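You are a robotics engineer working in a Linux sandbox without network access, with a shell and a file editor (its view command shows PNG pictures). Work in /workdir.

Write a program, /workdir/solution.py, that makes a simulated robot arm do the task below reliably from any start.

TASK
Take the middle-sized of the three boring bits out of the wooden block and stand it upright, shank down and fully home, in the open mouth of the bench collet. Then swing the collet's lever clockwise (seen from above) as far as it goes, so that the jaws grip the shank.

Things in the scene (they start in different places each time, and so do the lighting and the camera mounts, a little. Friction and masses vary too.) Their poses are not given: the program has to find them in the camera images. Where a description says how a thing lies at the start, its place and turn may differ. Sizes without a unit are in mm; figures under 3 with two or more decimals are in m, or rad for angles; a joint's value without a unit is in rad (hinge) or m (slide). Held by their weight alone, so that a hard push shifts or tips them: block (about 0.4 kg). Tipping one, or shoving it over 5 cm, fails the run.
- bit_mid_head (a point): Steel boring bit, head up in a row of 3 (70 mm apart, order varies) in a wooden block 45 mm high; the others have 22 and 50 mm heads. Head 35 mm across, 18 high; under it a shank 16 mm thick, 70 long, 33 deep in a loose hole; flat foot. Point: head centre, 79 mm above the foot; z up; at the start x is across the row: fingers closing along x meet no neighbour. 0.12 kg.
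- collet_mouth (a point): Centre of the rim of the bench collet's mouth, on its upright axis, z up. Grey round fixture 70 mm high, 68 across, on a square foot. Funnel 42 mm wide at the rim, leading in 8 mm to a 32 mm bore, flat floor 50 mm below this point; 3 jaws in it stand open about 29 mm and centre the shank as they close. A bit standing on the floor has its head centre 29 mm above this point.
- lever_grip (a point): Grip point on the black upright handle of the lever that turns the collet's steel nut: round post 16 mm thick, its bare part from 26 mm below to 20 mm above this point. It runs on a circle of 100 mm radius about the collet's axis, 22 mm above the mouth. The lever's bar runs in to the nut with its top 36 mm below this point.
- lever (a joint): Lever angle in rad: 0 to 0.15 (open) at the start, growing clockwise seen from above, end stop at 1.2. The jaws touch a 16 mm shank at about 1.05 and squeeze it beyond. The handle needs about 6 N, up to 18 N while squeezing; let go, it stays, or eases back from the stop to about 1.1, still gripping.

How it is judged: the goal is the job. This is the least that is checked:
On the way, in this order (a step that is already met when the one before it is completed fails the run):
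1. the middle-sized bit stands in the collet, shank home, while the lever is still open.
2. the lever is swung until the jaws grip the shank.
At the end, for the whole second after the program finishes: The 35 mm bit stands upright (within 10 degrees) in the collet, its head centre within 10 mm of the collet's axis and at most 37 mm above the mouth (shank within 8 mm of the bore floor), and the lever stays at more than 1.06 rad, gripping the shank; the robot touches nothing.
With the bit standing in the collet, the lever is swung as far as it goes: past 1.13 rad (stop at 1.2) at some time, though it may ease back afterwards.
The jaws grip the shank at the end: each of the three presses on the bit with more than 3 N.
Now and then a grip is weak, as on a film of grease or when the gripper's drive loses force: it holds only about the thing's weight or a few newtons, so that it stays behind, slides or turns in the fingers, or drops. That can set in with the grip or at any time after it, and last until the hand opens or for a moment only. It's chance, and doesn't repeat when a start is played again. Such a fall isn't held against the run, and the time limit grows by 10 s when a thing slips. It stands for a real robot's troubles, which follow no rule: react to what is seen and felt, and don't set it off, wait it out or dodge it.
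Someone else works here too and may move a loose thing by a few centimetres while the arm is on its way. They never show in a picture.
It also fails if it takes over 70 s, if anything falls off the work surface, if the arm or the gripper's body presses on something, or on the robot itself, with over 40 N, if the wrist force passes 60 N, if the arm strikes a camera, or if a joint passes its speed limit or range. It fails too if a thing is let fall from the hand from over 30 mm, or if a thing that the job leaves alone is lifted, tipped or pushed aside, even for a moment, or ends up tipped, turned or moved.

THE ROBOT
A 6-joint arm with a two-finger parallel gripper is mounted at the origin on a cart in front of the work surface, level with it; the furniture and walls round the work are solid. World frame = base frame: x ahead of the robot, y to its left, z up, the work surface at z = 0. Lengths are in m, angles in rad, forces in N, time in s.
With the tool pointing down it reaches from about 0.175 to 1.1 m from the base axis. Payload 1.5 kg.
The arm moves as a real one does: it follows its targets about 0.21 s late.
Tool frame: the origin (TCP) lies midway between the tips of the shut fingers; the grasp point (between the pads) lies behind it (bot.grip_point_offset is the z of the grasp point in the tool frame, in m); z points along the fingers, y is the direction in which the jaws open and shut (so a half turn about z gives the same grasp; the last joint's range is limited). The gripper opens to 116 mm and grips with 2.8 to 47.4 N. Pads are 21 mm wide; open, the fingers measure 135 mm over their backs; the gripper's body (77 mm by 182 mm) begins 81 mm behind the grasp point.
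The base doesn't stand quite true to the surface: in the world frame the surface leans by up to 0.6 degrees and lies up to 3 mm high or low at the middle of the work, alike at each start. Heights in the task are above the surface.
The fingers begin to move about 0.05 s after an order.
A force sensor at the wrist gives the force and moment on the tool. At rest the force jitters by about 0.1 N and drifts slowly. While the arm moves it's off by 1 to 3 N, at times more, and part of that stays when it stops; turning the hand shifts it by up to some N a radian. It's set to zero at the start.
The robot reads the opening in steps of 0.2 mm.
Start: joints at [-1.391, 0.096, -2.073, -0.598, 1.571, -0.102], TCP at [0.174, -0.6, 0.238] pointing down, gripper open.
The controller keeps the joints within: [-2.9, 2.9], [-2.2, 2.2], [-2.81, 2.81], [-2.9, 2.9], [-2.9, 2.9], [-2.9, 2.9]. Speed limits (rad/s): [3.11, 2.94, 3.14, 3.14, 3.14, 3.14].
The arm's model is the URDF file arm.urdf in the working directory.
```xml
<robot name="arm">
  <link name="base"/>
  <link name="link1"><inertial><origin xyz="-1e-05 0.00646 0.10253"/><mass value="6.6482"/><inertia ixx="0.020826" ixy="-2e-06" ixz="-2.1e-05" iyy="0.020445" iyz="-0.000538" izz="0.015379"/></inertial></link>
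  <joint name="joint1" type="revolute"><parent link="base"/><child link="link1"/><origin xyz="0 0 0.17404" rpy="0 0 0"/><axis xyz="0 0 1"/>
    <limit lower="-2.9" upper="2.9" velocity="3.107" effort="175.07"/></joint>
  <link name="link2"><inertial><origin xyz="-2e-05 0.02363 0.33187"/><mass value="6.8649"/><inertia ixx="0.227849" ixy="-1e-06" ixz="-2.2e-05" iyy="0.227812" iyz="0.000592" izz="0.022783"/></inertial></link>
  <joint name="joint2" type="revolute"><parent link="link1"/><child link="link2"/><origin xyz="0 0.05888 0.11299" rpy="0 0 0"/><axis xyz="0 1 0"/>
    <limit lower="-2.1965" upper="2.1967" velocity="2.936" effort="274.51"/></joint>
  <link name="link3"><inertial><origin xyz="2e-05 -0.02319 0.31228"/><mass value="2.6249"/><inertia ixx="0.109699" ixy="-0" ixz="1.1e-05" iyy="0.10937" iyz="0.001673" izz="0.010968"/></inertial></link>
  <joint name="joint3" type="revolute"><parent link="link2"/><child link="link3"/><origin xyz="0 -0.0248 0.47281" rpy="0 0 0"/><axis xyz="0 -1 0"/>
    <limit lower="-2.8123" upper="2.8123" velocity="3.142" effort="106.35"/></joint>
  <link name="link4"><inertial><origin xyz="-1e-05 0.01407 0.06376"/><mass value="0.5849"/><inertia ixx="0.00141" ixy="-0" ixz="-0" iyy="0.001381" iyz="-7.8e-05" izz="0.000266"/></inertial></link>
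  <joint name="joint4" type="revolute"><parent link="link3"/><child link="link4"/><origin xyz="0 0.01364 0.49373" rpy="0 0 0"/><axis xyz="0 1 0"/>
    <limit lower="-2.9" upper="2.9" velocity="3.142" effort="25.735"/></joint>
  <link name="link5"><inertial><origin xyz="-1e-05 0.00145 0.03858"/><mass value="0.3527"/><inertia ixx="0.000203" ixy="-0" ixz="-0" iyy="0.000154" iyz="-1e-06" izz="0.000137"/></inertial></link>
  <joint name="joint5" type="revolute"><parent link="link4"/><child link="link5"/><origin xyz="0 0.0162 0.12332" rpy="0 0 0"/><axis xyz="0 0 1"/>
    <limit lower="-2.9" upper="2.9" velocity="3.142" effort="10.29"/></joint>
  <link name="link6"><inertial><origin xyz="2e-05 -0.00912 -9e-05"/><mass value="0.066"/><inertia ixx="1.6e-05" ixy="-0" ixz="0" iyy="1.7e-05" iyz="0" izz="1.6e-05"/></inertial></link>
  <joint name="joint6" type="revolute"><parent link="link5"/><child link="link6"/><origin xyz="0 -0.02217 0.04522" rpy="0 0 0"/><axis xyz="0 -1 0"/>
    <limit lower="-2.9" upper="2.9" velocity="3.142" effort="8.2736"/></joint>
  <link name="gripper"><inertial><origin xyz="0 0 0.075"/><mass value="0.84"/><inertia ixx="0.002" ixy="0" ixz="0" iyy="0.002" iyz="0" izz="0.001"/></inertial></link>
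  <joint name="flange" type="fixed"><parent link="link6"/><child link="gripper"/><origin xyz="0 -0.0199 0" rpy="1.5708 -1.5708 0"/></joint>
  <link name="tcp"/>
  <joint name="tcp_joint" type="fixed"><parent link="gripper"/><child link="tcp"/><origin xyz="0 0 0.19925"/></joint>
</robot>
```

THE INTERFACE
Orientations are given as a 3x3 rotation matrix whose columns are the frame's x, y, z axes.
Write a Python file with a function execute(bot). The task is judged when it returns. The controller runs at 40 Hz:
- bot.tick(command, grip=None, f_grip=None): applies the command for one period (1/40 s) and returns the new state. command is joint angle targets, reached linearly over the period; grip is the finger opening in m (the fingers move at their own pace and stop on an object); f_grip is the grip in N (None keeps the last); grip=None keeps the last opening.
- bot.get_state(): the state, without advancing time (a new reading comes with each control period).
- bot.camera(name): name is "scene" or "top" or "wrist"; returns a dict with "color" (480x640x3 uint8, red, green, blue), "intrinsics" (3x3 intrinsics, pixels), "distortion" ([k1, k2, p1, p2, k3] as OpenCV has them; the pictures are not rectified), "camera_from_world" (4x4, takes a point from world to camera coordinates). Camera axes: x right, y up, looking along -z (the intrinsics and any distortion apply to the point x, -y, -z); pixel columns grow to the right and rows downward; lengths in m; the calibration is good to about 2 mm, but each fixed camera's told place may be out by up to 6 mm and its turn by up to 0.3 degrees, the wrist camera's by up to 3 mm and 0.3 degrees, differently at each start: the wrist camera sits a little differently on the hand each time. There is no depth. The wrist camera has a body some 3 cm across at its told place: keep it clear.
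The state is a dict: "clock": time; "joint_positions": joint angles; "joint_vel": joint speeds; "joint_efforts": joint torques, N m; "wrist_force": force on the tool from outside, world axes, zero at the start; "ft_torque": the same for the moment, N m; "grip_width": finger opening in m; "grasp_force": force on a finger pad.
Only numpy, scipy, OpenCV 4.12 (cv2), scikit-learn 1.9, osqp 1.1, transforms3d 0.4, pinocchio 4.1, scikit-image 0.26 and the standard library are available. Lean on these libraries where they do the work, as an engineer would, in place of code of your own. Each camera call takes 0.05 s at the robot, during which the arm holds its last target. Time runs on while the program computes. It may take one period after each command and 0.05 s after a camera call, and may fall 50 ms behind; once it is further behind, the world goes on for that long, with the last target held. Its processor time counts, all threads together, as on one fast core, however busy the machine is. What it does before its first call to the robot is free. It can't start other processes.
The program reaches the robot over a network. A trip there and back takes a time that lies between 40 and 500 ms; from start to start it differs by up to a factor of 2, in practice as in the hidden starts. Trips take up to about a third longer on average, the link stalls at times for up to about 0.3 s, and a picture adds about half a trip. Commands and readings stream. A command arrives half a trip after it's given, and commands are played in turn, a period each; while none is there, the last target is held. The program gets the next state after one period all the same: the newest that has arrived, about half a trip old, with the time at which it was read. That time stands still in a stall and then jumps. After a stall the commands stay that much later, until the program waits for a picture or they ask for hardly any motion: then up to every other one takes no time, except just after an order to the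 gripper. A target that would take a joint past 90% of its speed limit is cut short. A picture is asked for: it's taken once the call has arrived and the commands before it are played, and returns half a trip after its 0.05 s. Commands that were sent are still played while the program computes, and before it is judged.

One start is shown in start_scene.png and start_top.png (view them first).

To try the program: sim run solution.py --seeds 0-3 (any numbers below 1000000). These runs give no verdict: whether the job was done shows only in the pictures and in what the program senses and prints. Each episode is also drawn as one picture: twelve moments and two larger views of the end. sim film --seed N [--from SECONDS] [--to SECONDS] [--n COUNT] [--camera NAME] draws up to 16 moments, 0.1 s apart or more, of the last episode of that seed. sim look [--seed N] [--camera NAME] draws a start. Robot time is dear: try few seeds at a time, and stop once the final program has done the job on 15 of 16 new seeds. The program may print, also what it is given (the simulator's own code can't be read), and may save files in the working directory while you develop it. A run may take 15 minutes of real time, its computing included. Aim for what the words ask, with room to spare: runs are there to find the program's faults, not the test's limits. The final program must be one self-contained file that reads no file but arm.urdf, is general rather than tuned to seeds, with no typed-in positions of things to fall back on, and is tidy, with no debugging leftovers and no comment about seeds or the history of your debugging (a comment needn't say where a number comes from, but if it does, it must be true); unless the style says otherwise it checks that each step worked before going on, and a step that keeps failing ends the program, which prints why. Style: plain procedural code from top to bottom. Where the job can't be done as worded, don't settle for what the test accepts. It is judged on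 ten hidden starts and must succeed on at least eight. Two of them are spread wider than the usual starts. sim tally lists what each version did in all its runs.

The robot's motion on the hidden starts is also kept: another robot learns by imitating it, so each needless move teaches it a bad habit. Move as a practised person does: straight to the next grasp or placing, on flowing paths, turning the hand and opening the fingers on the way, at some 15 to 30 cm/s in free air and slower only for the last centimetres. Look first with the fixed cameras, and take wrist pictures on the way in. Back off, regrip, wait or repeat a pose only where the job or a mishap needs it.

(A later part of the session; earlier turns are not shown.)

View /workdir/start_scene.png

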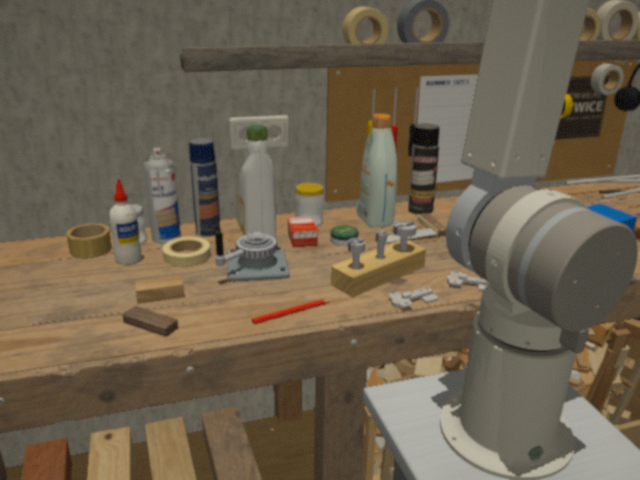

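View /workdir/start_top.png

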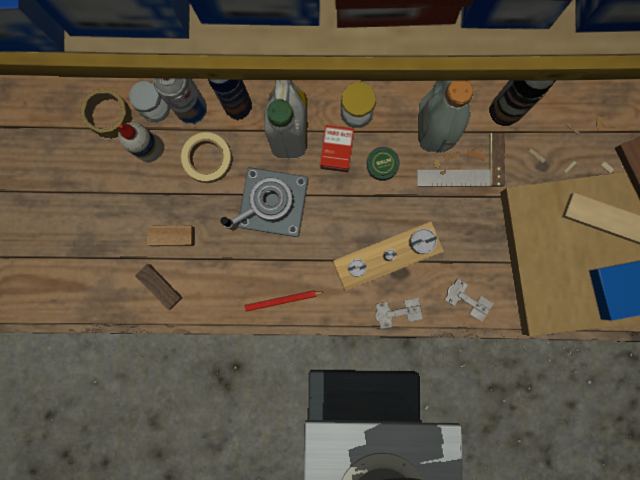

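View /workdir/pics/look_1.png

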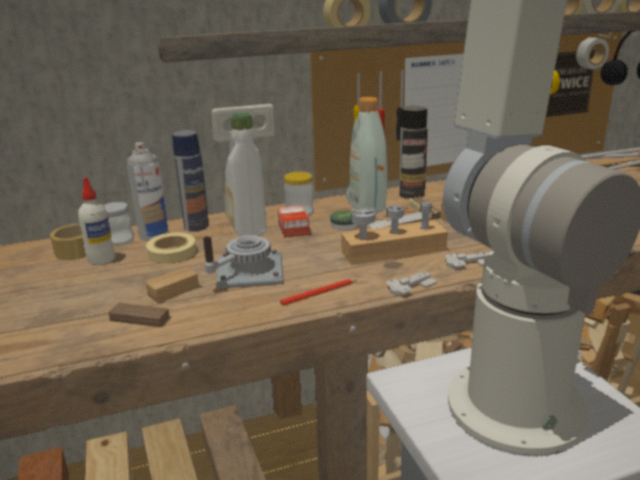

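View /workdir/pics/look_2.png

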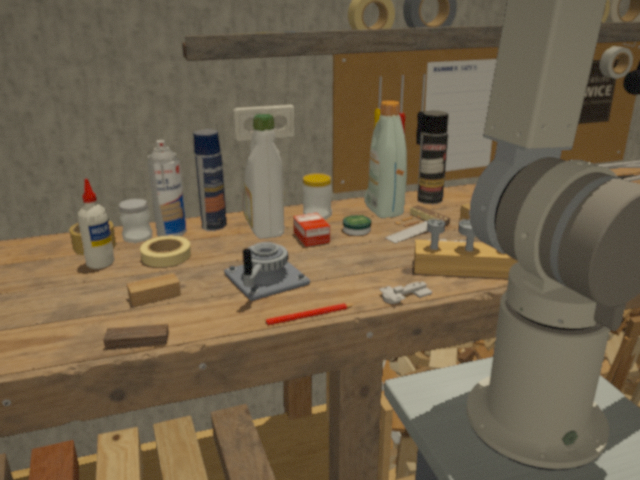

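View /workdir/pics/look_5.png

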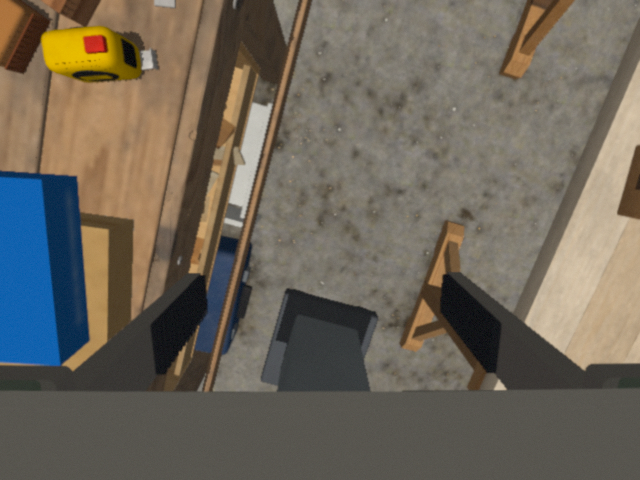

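```bash
cd /workdir; mkdir -p dev data; for s in $(seq 0 23); do p=$(sim look --seed $s --camera top | awk '{print $2}'); cp $p data/looktop_$s.png; done
cat > dev/probe.py <<'E'
import numpy as np, pickle, time
def execute(bot):
    np.set_printoptions(precision=4, suppress=True)
    print([a for a in dir(bot) if not a.startswith('_')], bot.grip_point_offset)
    s=bot.get_state(); print(s)
    d={}
    for n in ['top','scene','wrist']:
        d[n]=bot.camera(n); print(n, bot.get_state()['clock'], {k:v for k,v in d[n].items() if k!='color'}); print(np.linalg.inv(d[n]['camera_from_world']))
    d['s']=s
    q=np.array(s['joint_positions'])
    for i in range(30):
        s=bot.tick(q+np.array([0.002*i,0,0,0,0,0])); print(i,s['clock'],s['joint_positions'][0]-q[0])
    pickle.dump(d,open('data/probe0.pkl','wb'))
E
sim run dev/probe.py --seeds 0
python3 -c "
import cv2,numpy as np
ims=[cv2.imread(f'data/looktop_{s}.png')[90:350,140:540] for s in range(24)]
cv2.imwrite('dev/m.png',np.vstack([np.hstack(ims[i*4:i*4+4]) for i in range(6)]))"
```

View /workdir/dev/m.png

```text
seed 0: ran (2.49 s)
  peaks (forces smoothed over 0.04 s; joint_speed as a share of its limit): {'wrist_N': 0.29, 'joint_speed': 0.03}
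  printed:
    ['IKError', 'camera', 'get_state', 'grip_point_offset', 'tick'] -0.0115
    {'clock': 0.0, 'joint_positions': array([-1.3915,  0.096 , -2.0738, -0.5975,  1.5708, -0.1025]), 'joint_vel': array([ 0.0002, -0.0002, -0.    , -0.0012, -0.0011, -0.0001]), 'joint_efforts': array([ -0.0827, -20.7938,  20.7042,  -2.3707,  -0.0115,   0.0062]), 'wrist_force': array([0., 0., 0.]), 'ft_torque': array([-0.    , -0.0006,  0.0004]), 'grasp_force': 0.0, 'grip_width': 0.116025}
    top 0.1167 {'intrinsics': array([[673.1704,   0.    , 318.995 ],
           [  0.    , 673.1704, 243.6426],
           [  0.    ,   0.    ,   1.    ]]), 'distortion': array([0.0892, 0.    , 0.    , 0.    , 0.    ]), 'camera_from_world': array([[ 0.0026, -1.    ,  0.007 ,  0.1363],
           [ 0.9967,  0.0032,  0.0808, -0.5077],
           [-0.0809,  0.0067,  0.9967, -1.3552],
           [ 0.    ,  0.    ,  0.    ,  1.    ]])}
    [[ 0.0026  0.9967 -0.0809  0.3961]
     [-1.      0.0032  0.0067  0.147 ]
     [ 0.007   0.0808  0.9967  1.3908]
     [ 0.      0.      0.      1.    ]]
    scene 0.25 {'intrinsics': array([[602.8685,   0.    , 323.6506],
           [  0.    , 602.8685, 237.0936],
           [  0.    ,   0.    ,   1.    ]]), 'distortion': array([-0.0249,  0.    ,  0.    ,  0.    ,  0.    ]), 'camera_from_world': array([[-0.3401, -0.9401, -0.0251,  0.2595],
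           [ 0.3729, -0.1593,  0.9141, -0.2281],
           [-0.8633,  0.3015,  0.4047, -0.828 ],
           [ 0.    ,  0.    ,  0.    ,  1.    ]])}
    [[-0.3401  0.3729 -0.8633 -0.5415]
     [-0.9401 -0.1593  0.3015  0.4573]
     [-0.0251  0.9141  0.4047  0.5501]
     [ 0.      0.      0.      1.    ]]
    wrist 0.3833 {'intrinsics': array([[380.6206,   0.    , 319.9647],
           [  0.    , 380.6206, 239.5794],
           [  0.    ,   0.    ,   1.    ]]), 'distortion': array([-0.0184,  0.    ,  0.    ,  0.    ,  0.    ]), 'camera_from_world': array([[-0.9605, -0.2782, -0.0015,  0.0015],
           [ 0.2715, -0.9359, -0.2245, -0.5796],
           [ 0.0611, -0.2161,  0.9745, -0.5608],
           [ 0.    ,  0.    ,  0.    ,  1.    ]])}
    [[-0.9605  0.2715  0.0611  0.193 ]
     [-0.2782 -0.9359 -0.2161 -0.6632]
     [-0.0015 -0.2245  0.9745  0.4164]
     [ 0.      0.      0.      1.    ]]
    0 0.4083 6.170560912011069e-06
    1 0.4333 1.2716753400976444e-05
    2 0.4583 2.387338742693146e-06
    3 0.4833 6.165152342862967e-06
    4 0.5083 1.5579051446668046e-05
    5 0.5333 -1.003320790671225e-06
    6 0.5583 3.353465329203331e-06
    7 0.5833 6.3774912488767654e-06
    8 0.6083 9.78374247417868e-06
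    9 0.6333 8.246966445901727e-05
    10 0.6583 0.0004745664571403907
    11 0.6833 0.00122959170355319
    12 0.7083 0.002370866370899005
    13 0.7333 0.0037968149319411726
    14 0.7583 0.005488552130043178
    15 0.7833 0.007375666339245024
    16 0.8083 0.009395963052311052
    17 0.8333 0.011526694995227516
    18 0.8583 0.013725234333519465
    19 0.8833 0.01595422464032814
    20 0.9083 0.018196694729406326
    21 0.9333 0.020432643342213508
    22 0.9583 0.022658320196065507
    23 0.9833 0.02485354631298531
    24 1.0083 0.02703806636385231
    25 1.0333 0.029184117497547124
    26 1.0583 0.03131757333765561
    27 1.0833 0.033424708358923416
    28 1.1083 0.03550302220431245
    29 1.1333 0.037577085129792076
seed 0 drawn, picture: /workdir/pics/film_1_0.png
1 run
```

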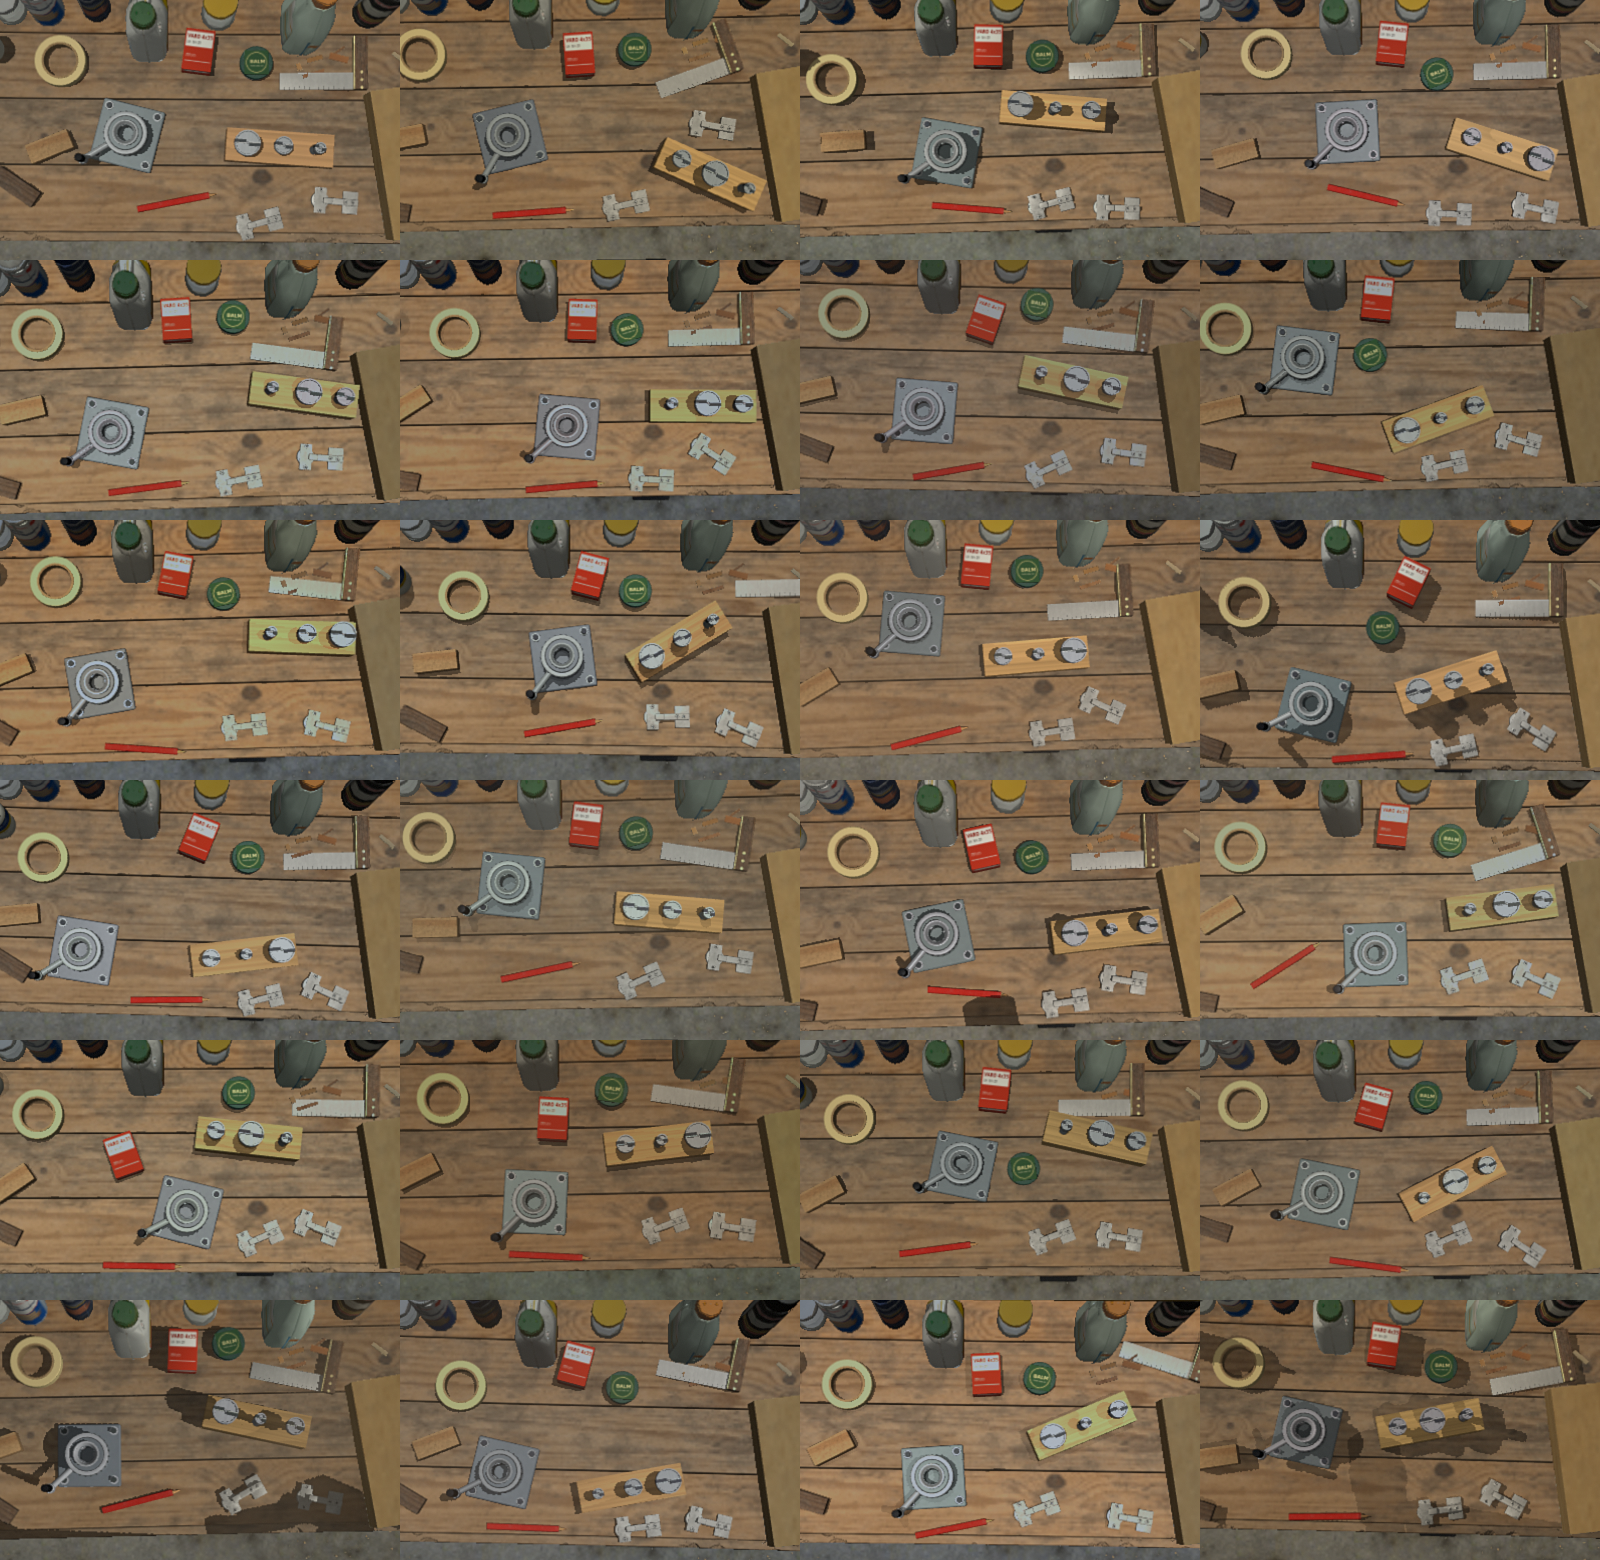

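```bash
cd /workdir; python3 -c "
import cv2,numpy as np
ims=[cv2.resize(cv2.imread(f'data/looktop_{s}.png')[160:320,170:520],None,fx=2.6,fy=2.6,interpolation=cv2.INTER_CUBIC) for s in [0,2,11,20,21,23,5,9]]
cv2.imwrite('dev/m.png',np.vstack([np.hstack(ims[i*2:i*2+2]) for i in range(4)]))"
cat > dev/kin.py <<'E'
import pinocchio as pin, numpy as np, pickle
np.set_printoptions(precision=4, suppress=True)
m=pin.buildModelFromUrdf('arm.urdf'); d=m.createData(); f=m.getFrameId('tcp')
def fk(q):
    pin.framesForwardKinematics(m,d,np.array(q)); return d.oMf[f].homogeneous.copy()
if __name__=='__main__':
    D=pickle.load(open('data/probe0.pkl','rb'))
    T=fk(D['s']['joint_positions']); print(T)
    print(np.linalg.inv(T)@np.linalg.inv(D['wrist']['camera_from_world']))
E
python3 dev/kin.py
```

View /workdir/dev/m.png

View /workdir/pics/film_1_0.png

```text
[[ 0.2781 -0.9606 -0.0003  0.1737]
 [-0.9606 -0.2781  0.0015 -0.5999]
 [-0.0016 -0.0002 -1.      0.2377]
 [ 0.      0.      0.      1.    ]]
[[ 0.0002  0.9748  0.223   0.0659]
 [ 1.     -0.0004  0.0013 -0.001 ]
 [ 0.0013  0.223  -0.9748 -0.1788]
 [ 0.      0.      0.      1.    ]]
```

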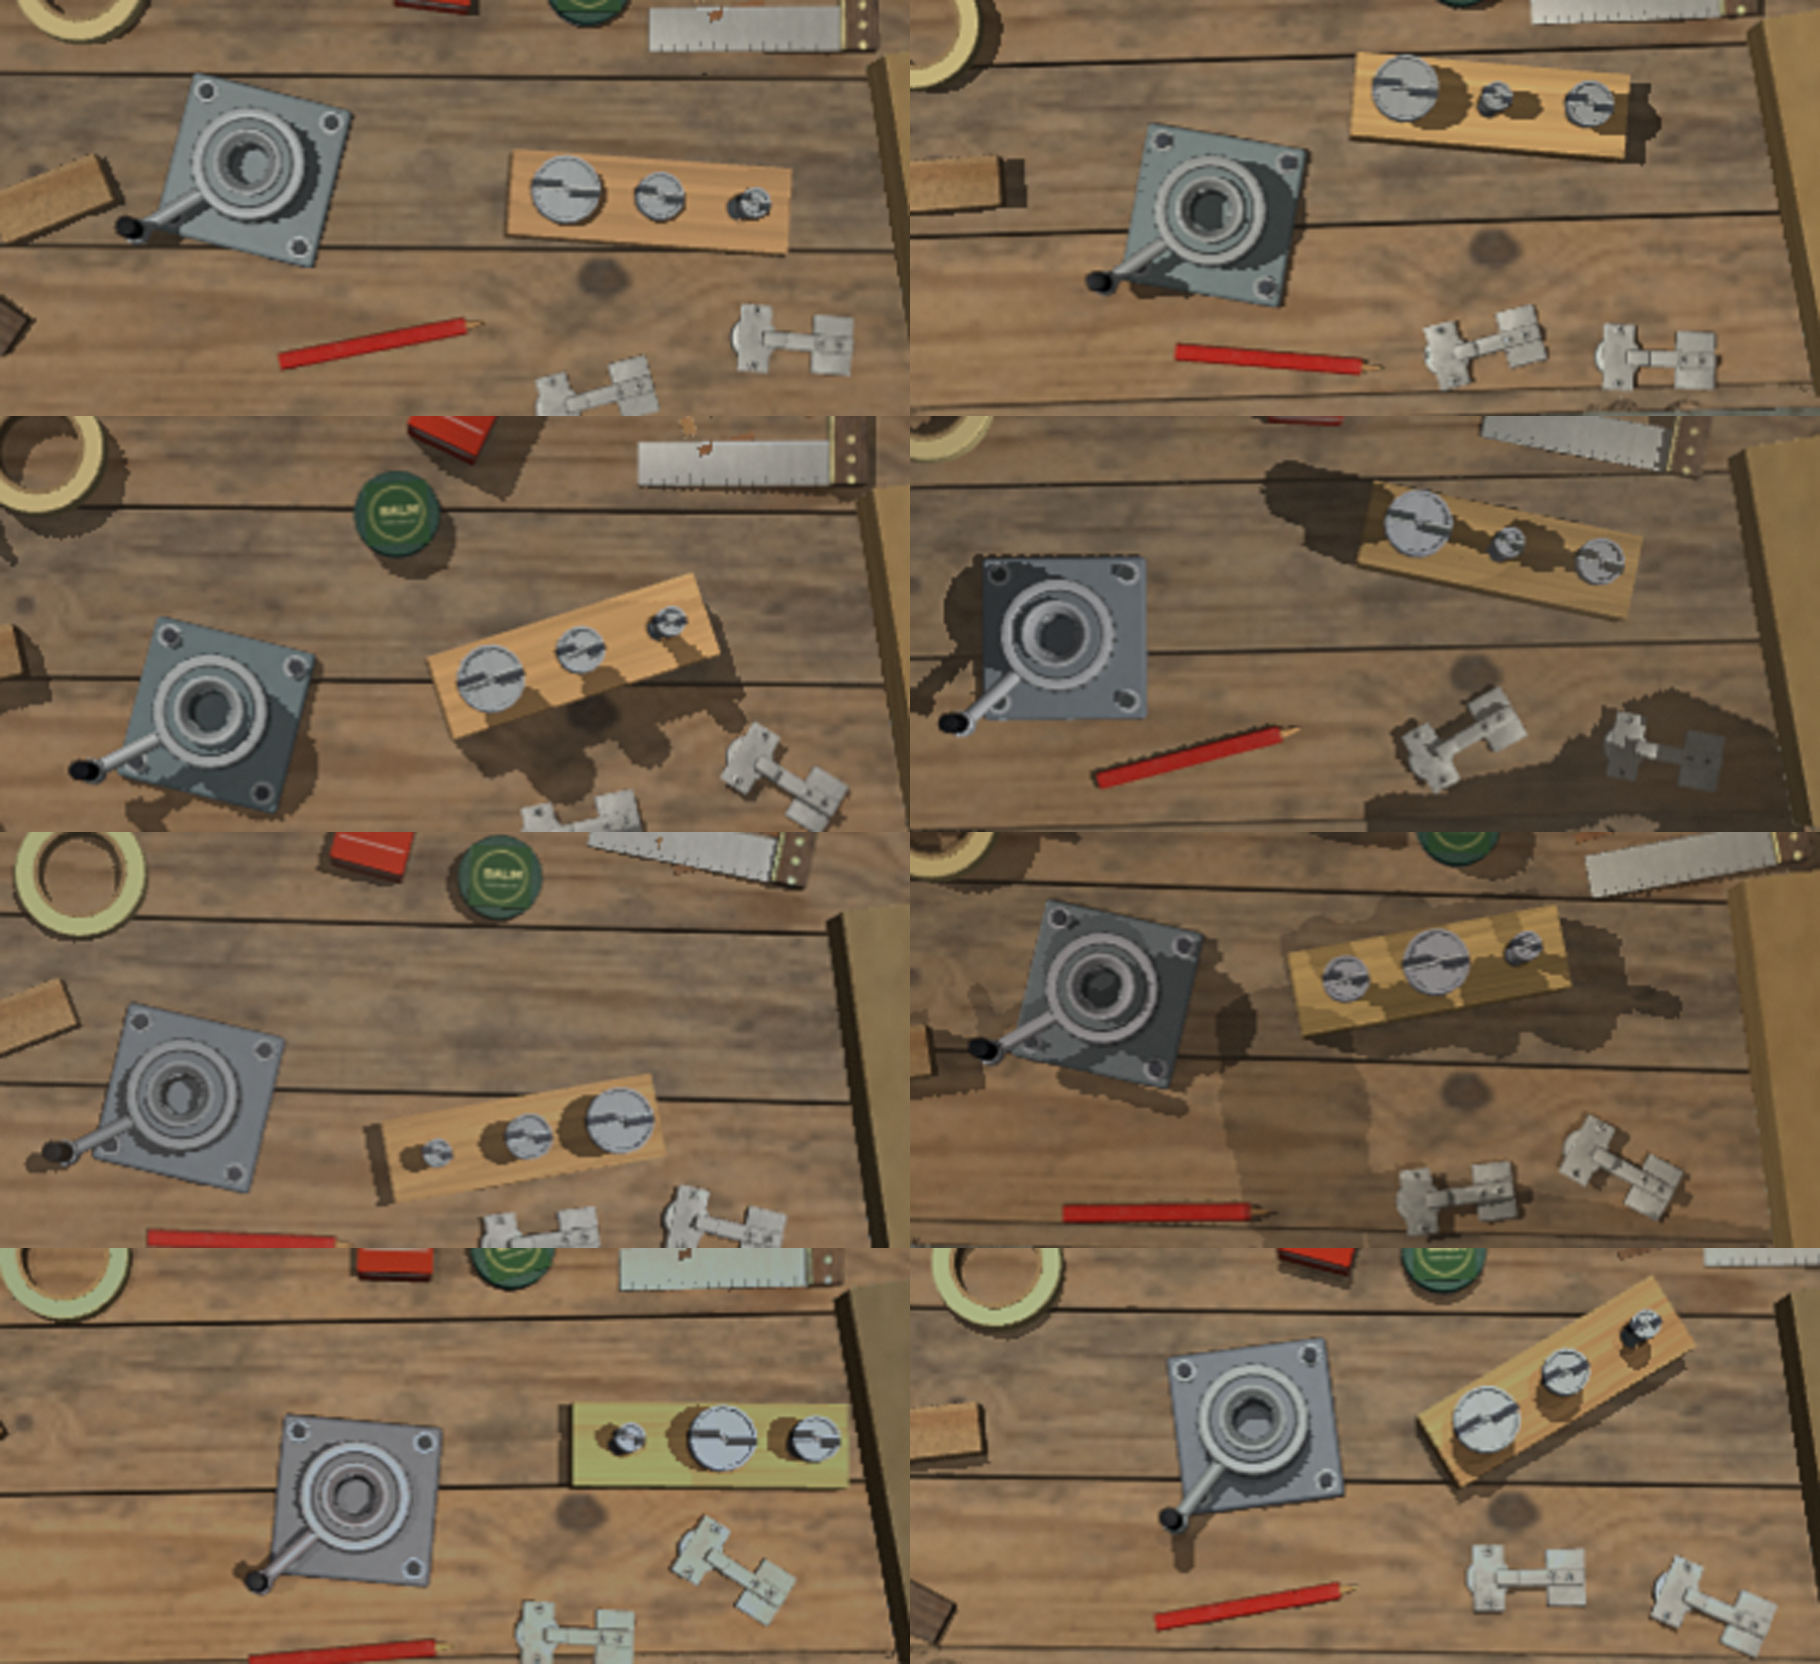

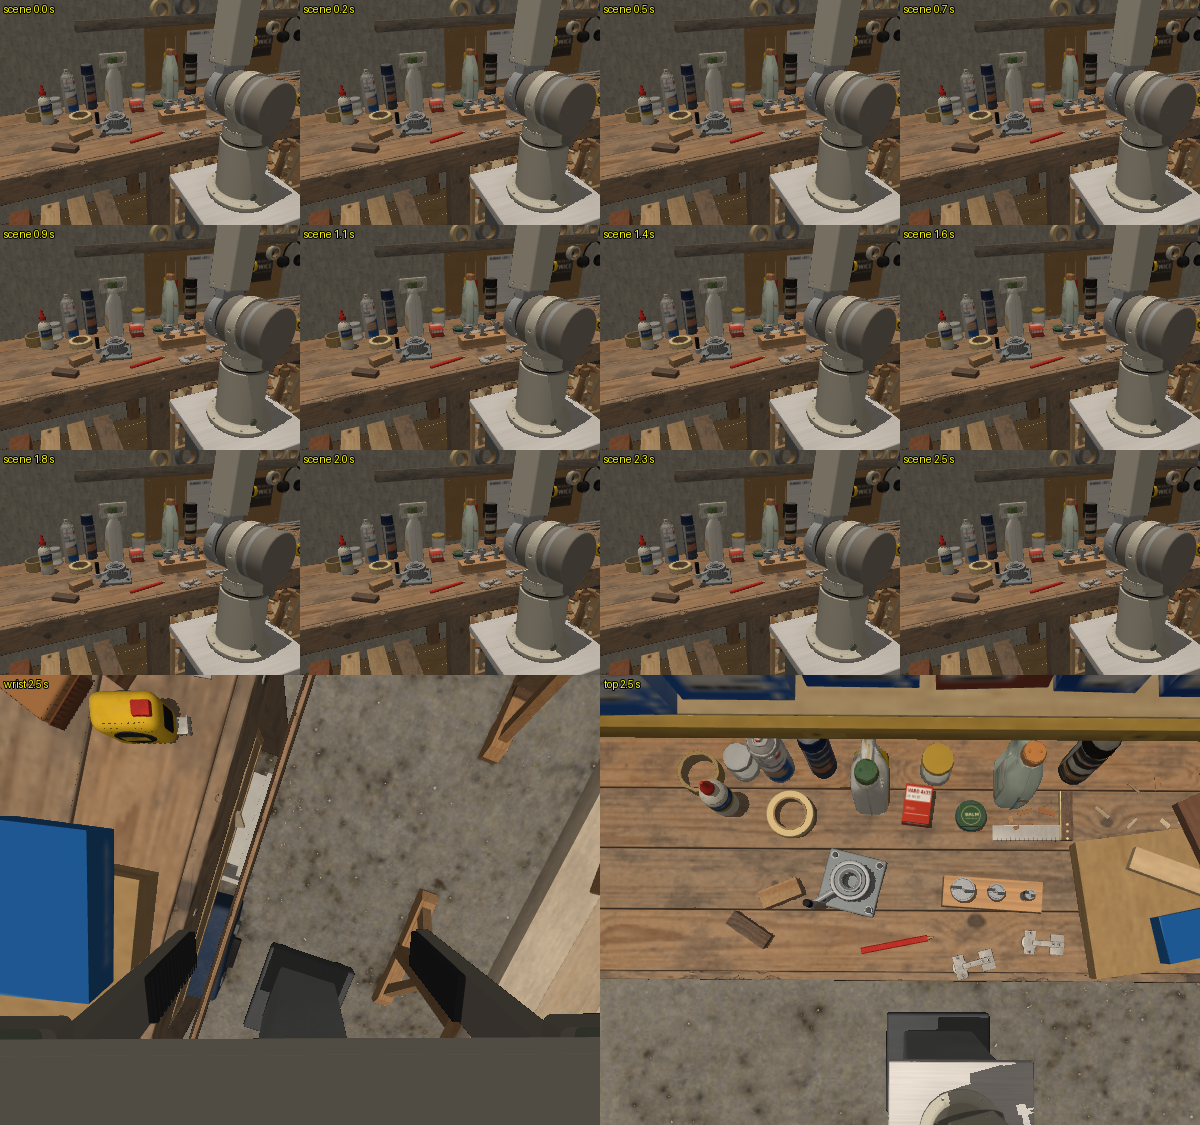

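```bash
cd /workdir; time (for s in $(seq 24 79); do p=$(sim look --seed $s --camera top | awk '{print $2}'); mv $p data/looktop_$s.png; done)
for s in 0 1 2 3 4 5; do p=$(sim look --seed $s --camera wrist | awk '{print $2}'); mv $p data/lookwrist_$s.png; done
python3 -c "
import cv2,numpy as np,pickle
ims=[cv2.imread(f'data/lookwrist_{s}.png')[240:420] for s in range(6)]
cv2.imwrite('dev/m.png',cv2.resize(np.vstack(ims),None,fx=1.6,fy=1.6))
D=pickle.load(open('data/probe0.pkl','rb'))
t=D['top']['color'].astype(np.float32)
c=(t[...,0]-t[...,2])/(t[...,0]+t[...,2]+10)
o=[]
for s in [0,5,20,23,8,6]:
  t=cv2.imread(f'data/looktop_{s}.png')[...,::-1].astype(np.float32)
  c=(t[...,0]-t[...,2])/(t[...,0]+t[...,2]+10)
  o.append(np.clip(c*400+60,0,255)); print(np.median(c[170:320]))
cv2.imwrite('dev/m2.png',np.vstack([np.hstack(o[:2]),np.hstack(o[2:4]),np.hstack(o[4:])]))
"
```

View /workdir/dev/m.png

View /workdir/dev/m2.png

```text
0.22171946
0.23651452
0.21243523
0.25
0.25106382
0.20634921

real	2m12.401s
user	0m1.545s
sys	0m0.443s
[ WARN:0@0.249] global loadsave.cpp:1063 imwrite_ Unsupported depth image for selected encoder is fallbacked to CV_8U.
```

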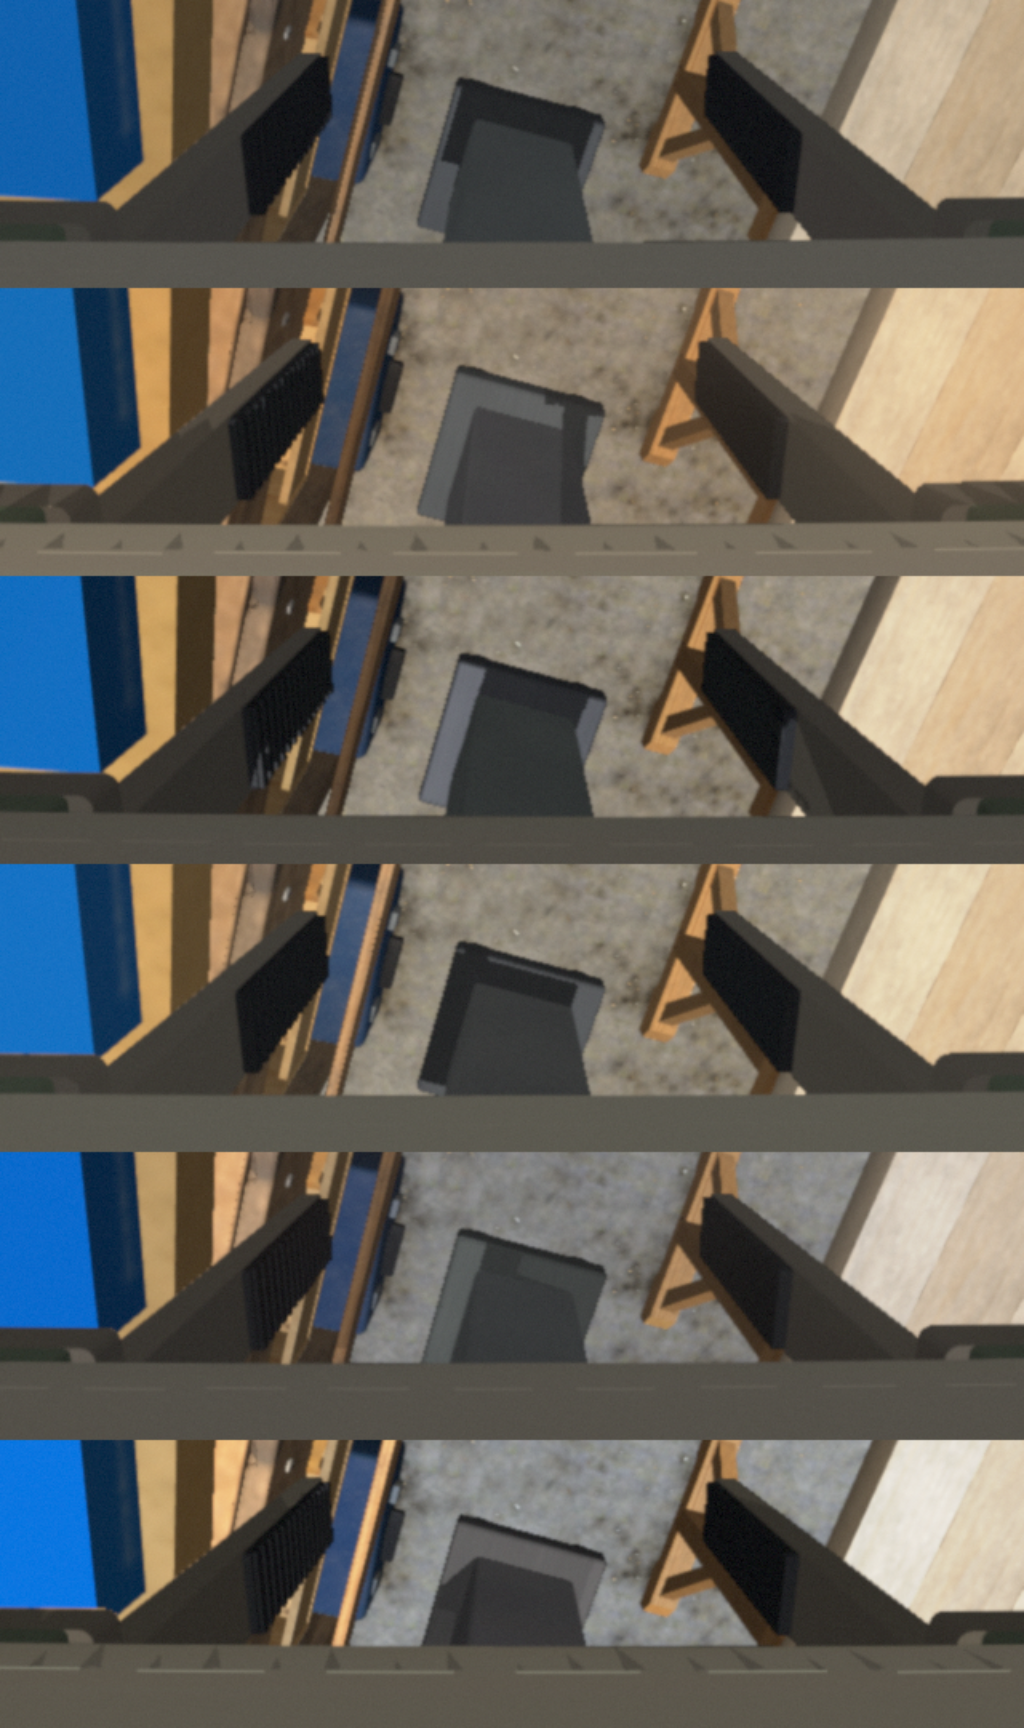

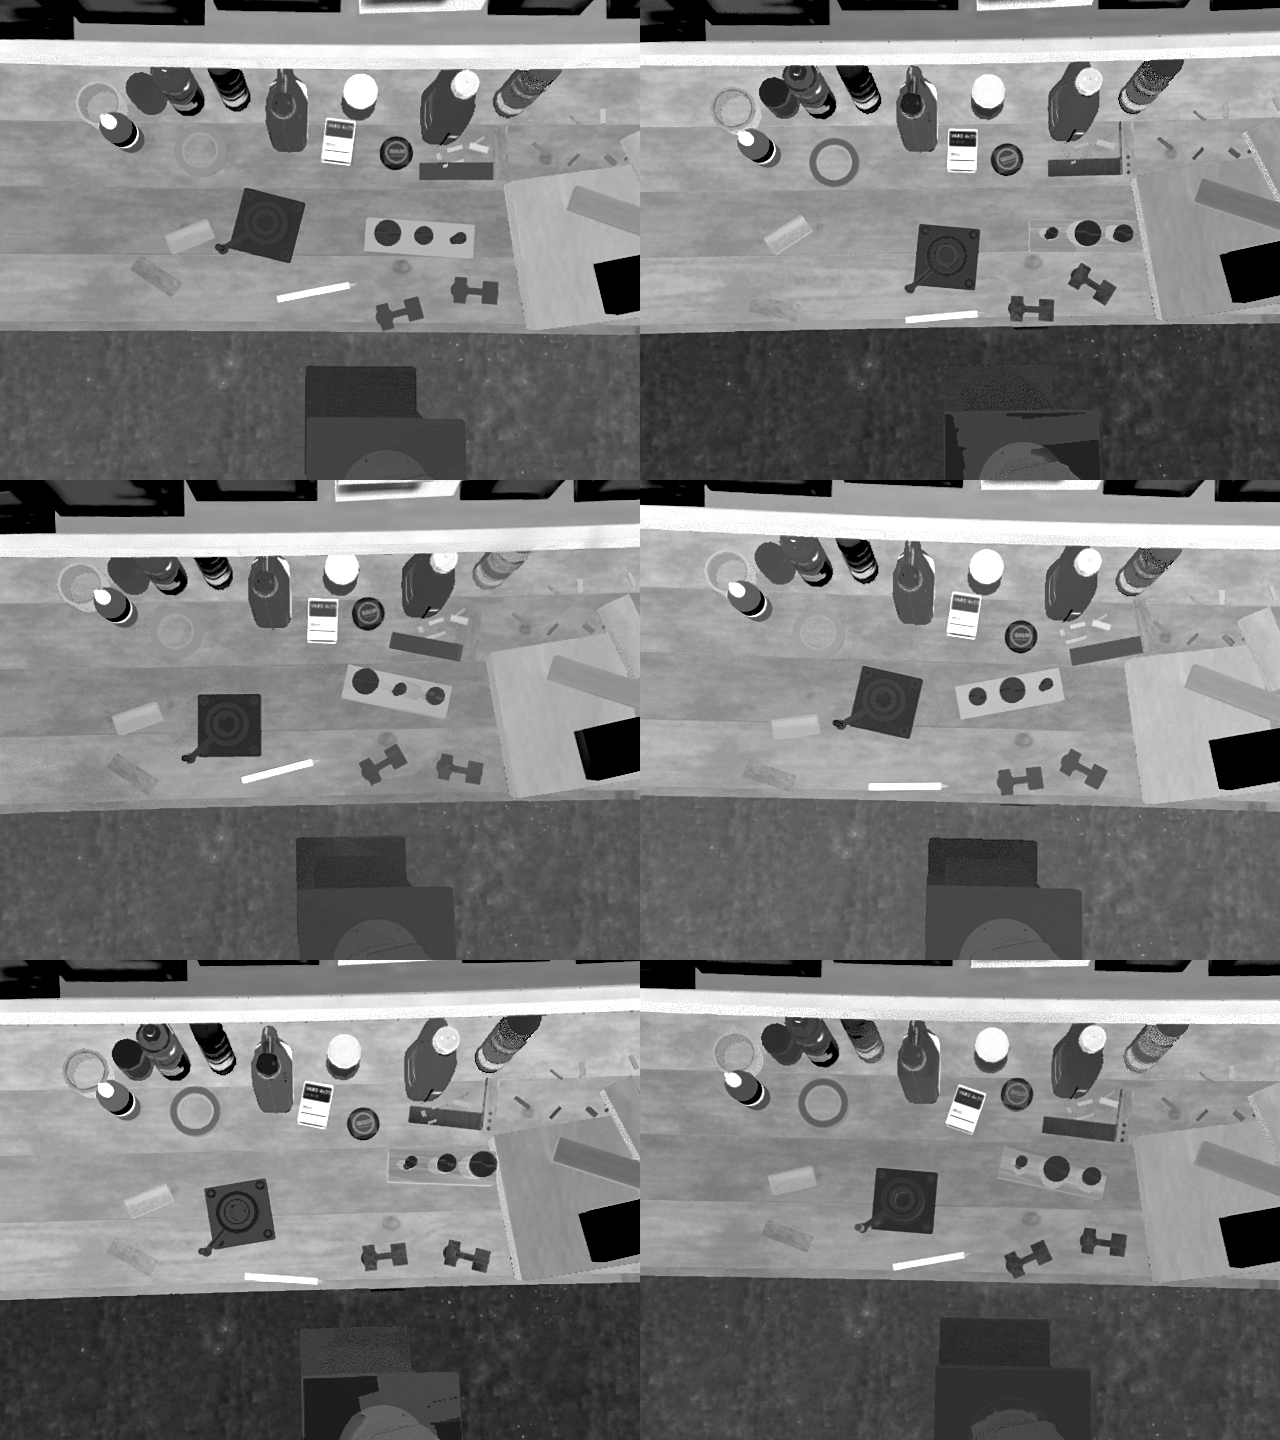

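```bash
cd /workdir; cat > dev/vis.py <<'E'
import itertools, numpy as np, cv2
from scipy import ndimage
HEAD_TOP=0.100; MOUTH_Z=0.07
def project(shot, pts):
    T=shot['camera_from_world']; K=shot['intrinsics']
    p=(np.asarray(pts)@T[:3,:3].T+T[:3,3])*[1,-1,-1]
    n=p[...,:2]/np.maximum(p[...,2:],1e-3)
    k1,k2,p1,p2,k3=shot['distortion']
    r2=np.minimum((n*n).sum(-1,keepdims=True),2)
    return n*(1+r2*(k1+r2*(k2+r2*k3)))*[K[0,0],K[1,1]]+K[:2,2]
def ray_to(shot,uv,z):
    n=cv2.undistortPoints(np.array([[uv]],float),shot['intrinsics'],shot['distortion'])[0,0]
    W=np.linalg.inv(shot['camera_from_world']); d=W[:3,:3]@[n[0],-n[1],-1]
    return W[:3,3]+d*(z-W[2,3])/d[2]
def chroma(im):
    im=im.astype(np.float32); return (im[...,0]-im[...,2])/(im[...,0]+im[...,2]+10)
def plan(shot,img,z,lo,hi,res):
    xs=np.arange(lo[0],hi[0],res); ys=np.arange(lo[1],hi[1],res)
    g=np.stack(np.meshgrid(xs,ys,[z],indexing='ij'),-1)[:,:,0]
    uv=project(shot,g).astype(np.float32)
    return cv2.remap(img,uv,None,cv2.INTER_LINEAR,borderMode=cv2.BORDER_REPLICATE)
def ring(r0,r1,res):
    n=int(r1/res)+1; d=np.hypot(*np.mgrid[-n:n+1,-n:n+1])*res
    k=np.clip((r1-d)/res+.5,0,1)*(np.clip((d-r0)/res+.5,0,1) if r0 else 1)
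    return (k/k.sum()).astype(np.float32)
def steel(c):
    wood=np.median(c)
    return np.clip((wood-0.06-c)/0.10,0,1)
def find_row(shot,lo,hi,res=0.002):
    m=steel(plan(shot,chroma(shot['color']),HEAD_TOP-0.004,lo,hi,res))
    R=[.011,.0175,.025]
    S=[cv2.filter2D(m,-1,ring(0,r,res))-cv2.filter2D(m,-1,ring(r+.002,r+.008,res)) for r in R]
    pk=np.argwhere((S[1]==cv2.dilate(S[1],np.ones((9,9))))&(S[1]>.4))
    W=[cv2.dilate(s,np.ones((5,5))) for s in S]
    a=np.radians(np.arange(0,360,2)); u=np.stack([np.cos(a),np.sin(a)])*.07/res
    res_=[]
    for p in pk:
        for ks,kb in [(-1,1),(1,2),(2,1)]:
            sc=S[1][tuple(p)]+ndimage.map_coordinates(W[0],p[:,None]+ks*u,order=1)+ndimage.map_coordinates(W[2],p[:,None]+kb*u,order=1)
            i=np.argmax(sc); res_.append((sc[i]/3,np.array(lo)+p*res,a[i],ks,kb))
    res_.sort(key=lambda t:-t[0]); return res_
def find_collet(shot,lo,hi,res=0.003):
    m=steel(plan(shot,chroma(shot['color']),0.02,lo,hi,res))
    s=cv2.filter2D(m,-1,ring(0,.056,res))-cv2.filter2D(m,-1,ring(.07,.095,res))
    pk=np.argwhere((s==cv2.dilate(s,np.ones((21,21))))&(s>.2))
    return sorted([(s[tuple(p)],np.array(lo)+p*res) for p in pk],key=lambda t:-t[0])
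if __name__=='__main__':
    import pickle,time
    np.set_printoptions(precision=3,suppress=True)
    sh=pickle.load(open('data/probe0.pkl','rb'))['top']
    for s in range(80):
        sh['color']=cv2.imread(f'data/looktop_{s}.png')[...,::-1].copy()
        t=time.time()
        r=find_row(sh,(.28,-.4),(.8,.6)); c=find_collet(sh,(.28,-.4),(.8,.6))
        print(s,'%.2f %.2f'%(r[0][0],r[1][0]),r[0][1],'%.0f'%np.degrees(r[0][2]),r[0][3:],'| %.2f %.2f'%(c[0][0],c[1][0]),c[0][1],'%.3f'%(time.time()-t))
E
python3 dev/vis.py
```

```text
0 0.93 0.67 [ 0.518 -0.064] 84 (-1, 1) | 0.83 0.78 [0.547 0.242] 0.086
1 0.91 0.68 [ 0.492 -0.06 ] 246 (2, 1) | 0.83 0.79 [0.544 0.278] 0.076
2 0.95 0.65 [ 0.588 -0.078] 84 (1, 2) | 0.88 0.86 [ 0.799 -0.088] 0.072
3 0.93 0.66 [ 0.536 -0.04 ] 252 (1, 2) | 0.89 0.84 [ 0.799 -0.1  ] 0.073
4 0.94 0.67 [ 0.536 -0.18 ] 82 (2, 1) | 0.84 0.75 [0.469 0.272] 0.074
5 0.95 0.65 [ 0.522 -0.178] 90 (2, 1) | 0.87 0.84 [0.481 0.161] 0.069
6 0.96 0.65 [ 0.556 -0.118] 78 (2, 1) | 0.87 0.86 [ 0.799 -0.097] 0.072
7 0.96 0.64 [ 0.52  -0.046] 110 (1, 2) | 0.81 0.70 [0.619 0.29 ] 0.073
8 0.94 0.66 [ 0.582 -0.108] 266 (-1, 1) | 0.85 0.82 [0.487 0.299] 0.068
9 0.92 0.69 [ 0.572 -0.06 ] 118 (-1, 1) | 0.86 0.84 [0.541 0.17 ] 0.075
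10 0.95 0.65 [0.536 0.092] 274 (1, 2) | 0.91 0.86 [ 0.799 -0.067] 0.071
11 0.93 0.65 [ 0.49  -0.004] 106 (-1, 1) | 0.83 0.70 [0.445 0.272] 0.070
12 0.95 0.63 [0.456 0.078] 276 (1, 2) | 0.86 0.77 [0.475 0.332] 0.075
13 0.93 0.67 [ 0.548 -0.04 ] 82 (-1, 1) | 0.83 0.78 [0.607 0.278] 0.070
14 0.93 0.68 [ 0.52  -0.184] 96 (1, 2) | 0.83 0.78 [0.505 0.221] 0.070
15 0.95 0.66 [ 0.57  -0.178] 98 (2, 1) | 0.85 0.83 [ 0.799 -0.106] 0.073
16 0.93 0.67 [0.626 0.068] 262 (2, 1) | 0.89 0.86 [ 0.799 -0.103] 0.074
17 0.95 0.65 [0.6   0.048] 276 (1, 2) | 0.83 0.70 [0.493 0.227] 0.069
18 0.92 0.67 [ 0.606 -0.164] 78 (2, 1) | 0.85 0.84 [0.565 0.173] 0.074
19 0.95 0.64 [ 0.558 -0.07 ] 116 (2, 1) | 0.86 0.85 [0.508 0.251] 0.073
20 0.93 0.66 [ 0.556 -0.086] 78 (1, 2) | 0.91 0.84 [ 0.799 -0.079] 0.070
21 0.92 0.63 [0.438 0.034] 278 (-1, 1) | 0.86 0.55 [0.472 0.293] 0.071
22 0.94 0.66 [ 0.59 -0.13] 112 (1, 2) | 0.86 0.59 [0.46 0.23] 0.072
23 0.92 0.67 [0.554 0.104] 280 (2, 1) | 0.85 0.85 [ 0.799 -0.088] 0.067
24 0.94 0.67 [ 0.576 -0.174] 82 (2, 1) | 0.88 0.85 [ 0.799 -0.112] 0.068
25 0.90 0.64 [ 0.522 -0.184] 96 (1, 2) | 0.85 0.79 [0.559 0.176] 0.068
26 0.96 0.65 [ 0.492 -0.09 ] 260 (-1, 1) | 0.86 0.79 [0.514 0.179] 0.067
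27 0.94 0.65 [ 0.508 -0.12 ] 58 (2, 1) | 0.91 0.86 [ 0.799 -0.085] 0.070
28 0.95 0.65 [ 0.574 -0.002] 290 (-1, 1) | 0.83 0.75 [0.451 0.326] 0.068
29 0.94 0.66 [ 0.394 -0.164] 80 (1, 2) | 0.85 0.72 [0.529 0.269] 0.065
30 0.93 0.68 [ 0.594 -0.12 ] 72 (1, 2) | 0.86 0.83 [ 0.799 -0.112] 0.073
31 0.94 0.66 [ 0.546 -0.02 ] 96 (-1, 1) | 0.86 0.84 [0.502 0.212] 0.067
32 0.92 0.68 [ 0.566 -0.004] 298 (2, 1) | 0.85 0.80 [0.478 0.155] 0.064
33 0.92 0.67 [ 0.536 -0.064] 272 (1, 2) | 0.85 0.70 [0.568 0.248] 0.069
34 0.95 0.67 [ 0.642 -0.082] 122 (-1, 1) | 0.85 0.57 [0.466 0.263] 0.066
35 0.95 0.65 [ 0.614 -0.062] 116 (2, 1) | 0.85 0.74 [0.487 0.206] 0.066
36 0.97 0.65 [ 0.514 -0.07 ] 306 (-1, 1) | 0.85 0.73 [0.514 0.167] 0.069
37 0.95 0.65 [0.504 0.018] 258 (1, 2) | 0.85 0.72 [0.532 0.26 ] 0.069
38 0.96 0.66 [ 0.612 -0.088] 110 (1, 2) | 0.83 0.73 [0.526 0.224] 0.067
39 0.97 0.65 [ 0.486 -0.096] 68 (1, 2) | 0.85 0.78 [0.541 0.284] 0.071
40 0.96 0.69 [ 0.548 -0.148] 70 (2, 1) | 0.83 0.75 [0.433 0.095] 0.068
41 0.91 0.68 [ 0.562 -0.188] 92 (1, 2) | 0.84 0.60 [0.436 0.284] 0.064
42 0.96 0.64 [ 0.512 -0.062] 114 (1, 2) | 0.85 0.65 [0.472 0.26 ] 0.069
43 0.94 0.66 [ 0.55  -0.014] 266 (1, 2) | 0.88 0.86 [ 0.799 -0.094] 0.068
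44 0.94 0.66 [ 0.578 -0.146] 80 (2, 1) | 0.89 0.84 [ 0.799 -0.109] 0.067
45 0.92 0.67 [0.514 0.024] 264 (2, 1) | 0.84 0.75 [0.553 0.269] 0.072
46 0.94 0.67 [0.588 0.016] 286 (1, 2) | 0.84 0.82 [0.559 0.221] 0.071
47 0.93 0.68 [0.626 0.018] 282 (2, 1) | 0.86 0.83 [ 0.799 -0.103] 0.066
48 0.93 0.66 [0.578 0.004] 266 (1, 2) | 0.86 0.75 [0.424 0.236] 0.072
49 0.94 0.65 [ 0.528 -0.138] 280 (-1, 1) | 0.84 0.73 [0.547 0.125] 0.071
50 0.95 0.64 [ 0.556 -0.124] 104 (2, 1) | 0.86 0.76 [0.472 0.206] 0.067
51 0.95 0.68 [ 0.592 -0.156] 92 (2, 1) | 0.90 0.84 [ 0.799 -0.085] 0.071
52 0.92 0.68 [0.59  0.012] 256 (2, 1) | 0.85 0.82 [0.475 0.095] 0.069
53 0.96 0.66 [ 0.558 -0.11 ] 114 (1, 2) | 0.87 0.85 [ 0.799 -0.124] 0.067
54 0.92 0.65 [ 0.518 -0.056] 74 (-1, 1) | 0.87 0.76 [0.475 0.173] 0.069
55 0.92 0.69 [ 0.64  -0.022] 94 (-1, 1) | 0.88 0.83 [ 0.799 -0.079] 0.071
56 0.92 0.62 [ 0.534 -0.002] 140 (1, 2) | 0.86 0.84 [0.502 0.293] 0.065
57 0.96 0.65 [ 0.532 -0.016] 284 (-1, 1) | 0.85 0.73 [0.577 0.227] 0.070
58 0.93 0.65 [0.542 0.082] 292 (2, 1) | 0.86 0.85 [ 0.799 -0.079] 0.068
59 0.94 0.65 [0.556 0.072] 280 (1, 2) | 0.86 0.71 [0.466 0.344] 0.065
60 0.97 0.65 [ 0.512 -0.082] 266 (-1, 1) | 0.84 0.83 [0.508 0.212] 0.069
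61 0.97 0.65 [ 0.506 -0.152] 90 (2, 1) | 0.84 0.65 [0.52  0.296] 0.072
62 0.97 0.65 [0.47 0.01] 296 (-1, 1) | 0.85 0.74 [0.478 0.278] 0.067
63 0.92 0.67 [ 0.584 -0.002] 286 (2, 1) | 0.86 0.74 [0.43  0.248] 0.070
64 0.98 0.79 [0.418 0.06 ] 266 (1, 2) | 0.85 0.68 [0.463 0.227] 0.071
65 0.93 0.67 [0.64 0.09] 274 (1, 2) | 0.84 0.70 [0.49  0.194] 0.066
66 0.95 0.64 [ 0.494 -0.138] 80 (2, 1) | 0.85 0.84 [0.589 0.296] 0.070
67 0.92 0.66 [ 0.606 -0.092] 90 (-1, 1) | 0.86 0.67 [0.556 0.227] 0.069
68 0.93 0.66 [ 0.618 -0.066] 82 (2, 1) | 0.86 0.62 [0.43  0.302] 0.067
69 0.96 0.65 [ 0.548 -0.016] 292 (-1, 1) | 0.86 0.77 [0.499 0.2  ] 0.070
70 0.92 0.68 [ 0.586 -0.002] 254 (2, 1) | 0.85 0.81 [0.466 0.353] 0.070
71 0.94 0.64 [ 0.566 -0.164] 82 (2, 1) | 0.86 0.86 [0.514 0.239] 0.065
72 0.90 0.65 [0.51  0.038] 288 (2, 1) | 0.85 0.85 [0.502 0.257] 0.070
73 0.96 0.64 [0.504 0.024] 254 (-1, 1) | 0.85 0.74 [0.49  0.287] 0.069
74 0.97 0.66 [ 0.616 -0.058] 126 (2, 1) | 0.87 0.83 [ 0.799 -0.109] 0.067
75 0.93 0.65 [0.514 0.016] 98 (-1, 1) | 0.86 0.69 [0.475 0.263] 0.070
76 0.92 0.67 [ 0.526 -0.062] 94 (-1, 1) | 0.88 0.83 [ 0.799 -0.109] 0.070
77 0.93 0.67 [0.646 0.03 ] 256 (1, 2) | 0.86 0.85 [0.49  0.302] 0.065
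78 0.92 0.67 [ 0.534 -0.042] 86 (-1, 1) | 0.85 0.74 [0.487 0.185] 0.062
79 0.92 0.65 [0.546 0.096] 274 (2, 1) | 0.84 0.66 [0.487 0.254] 0.063
```

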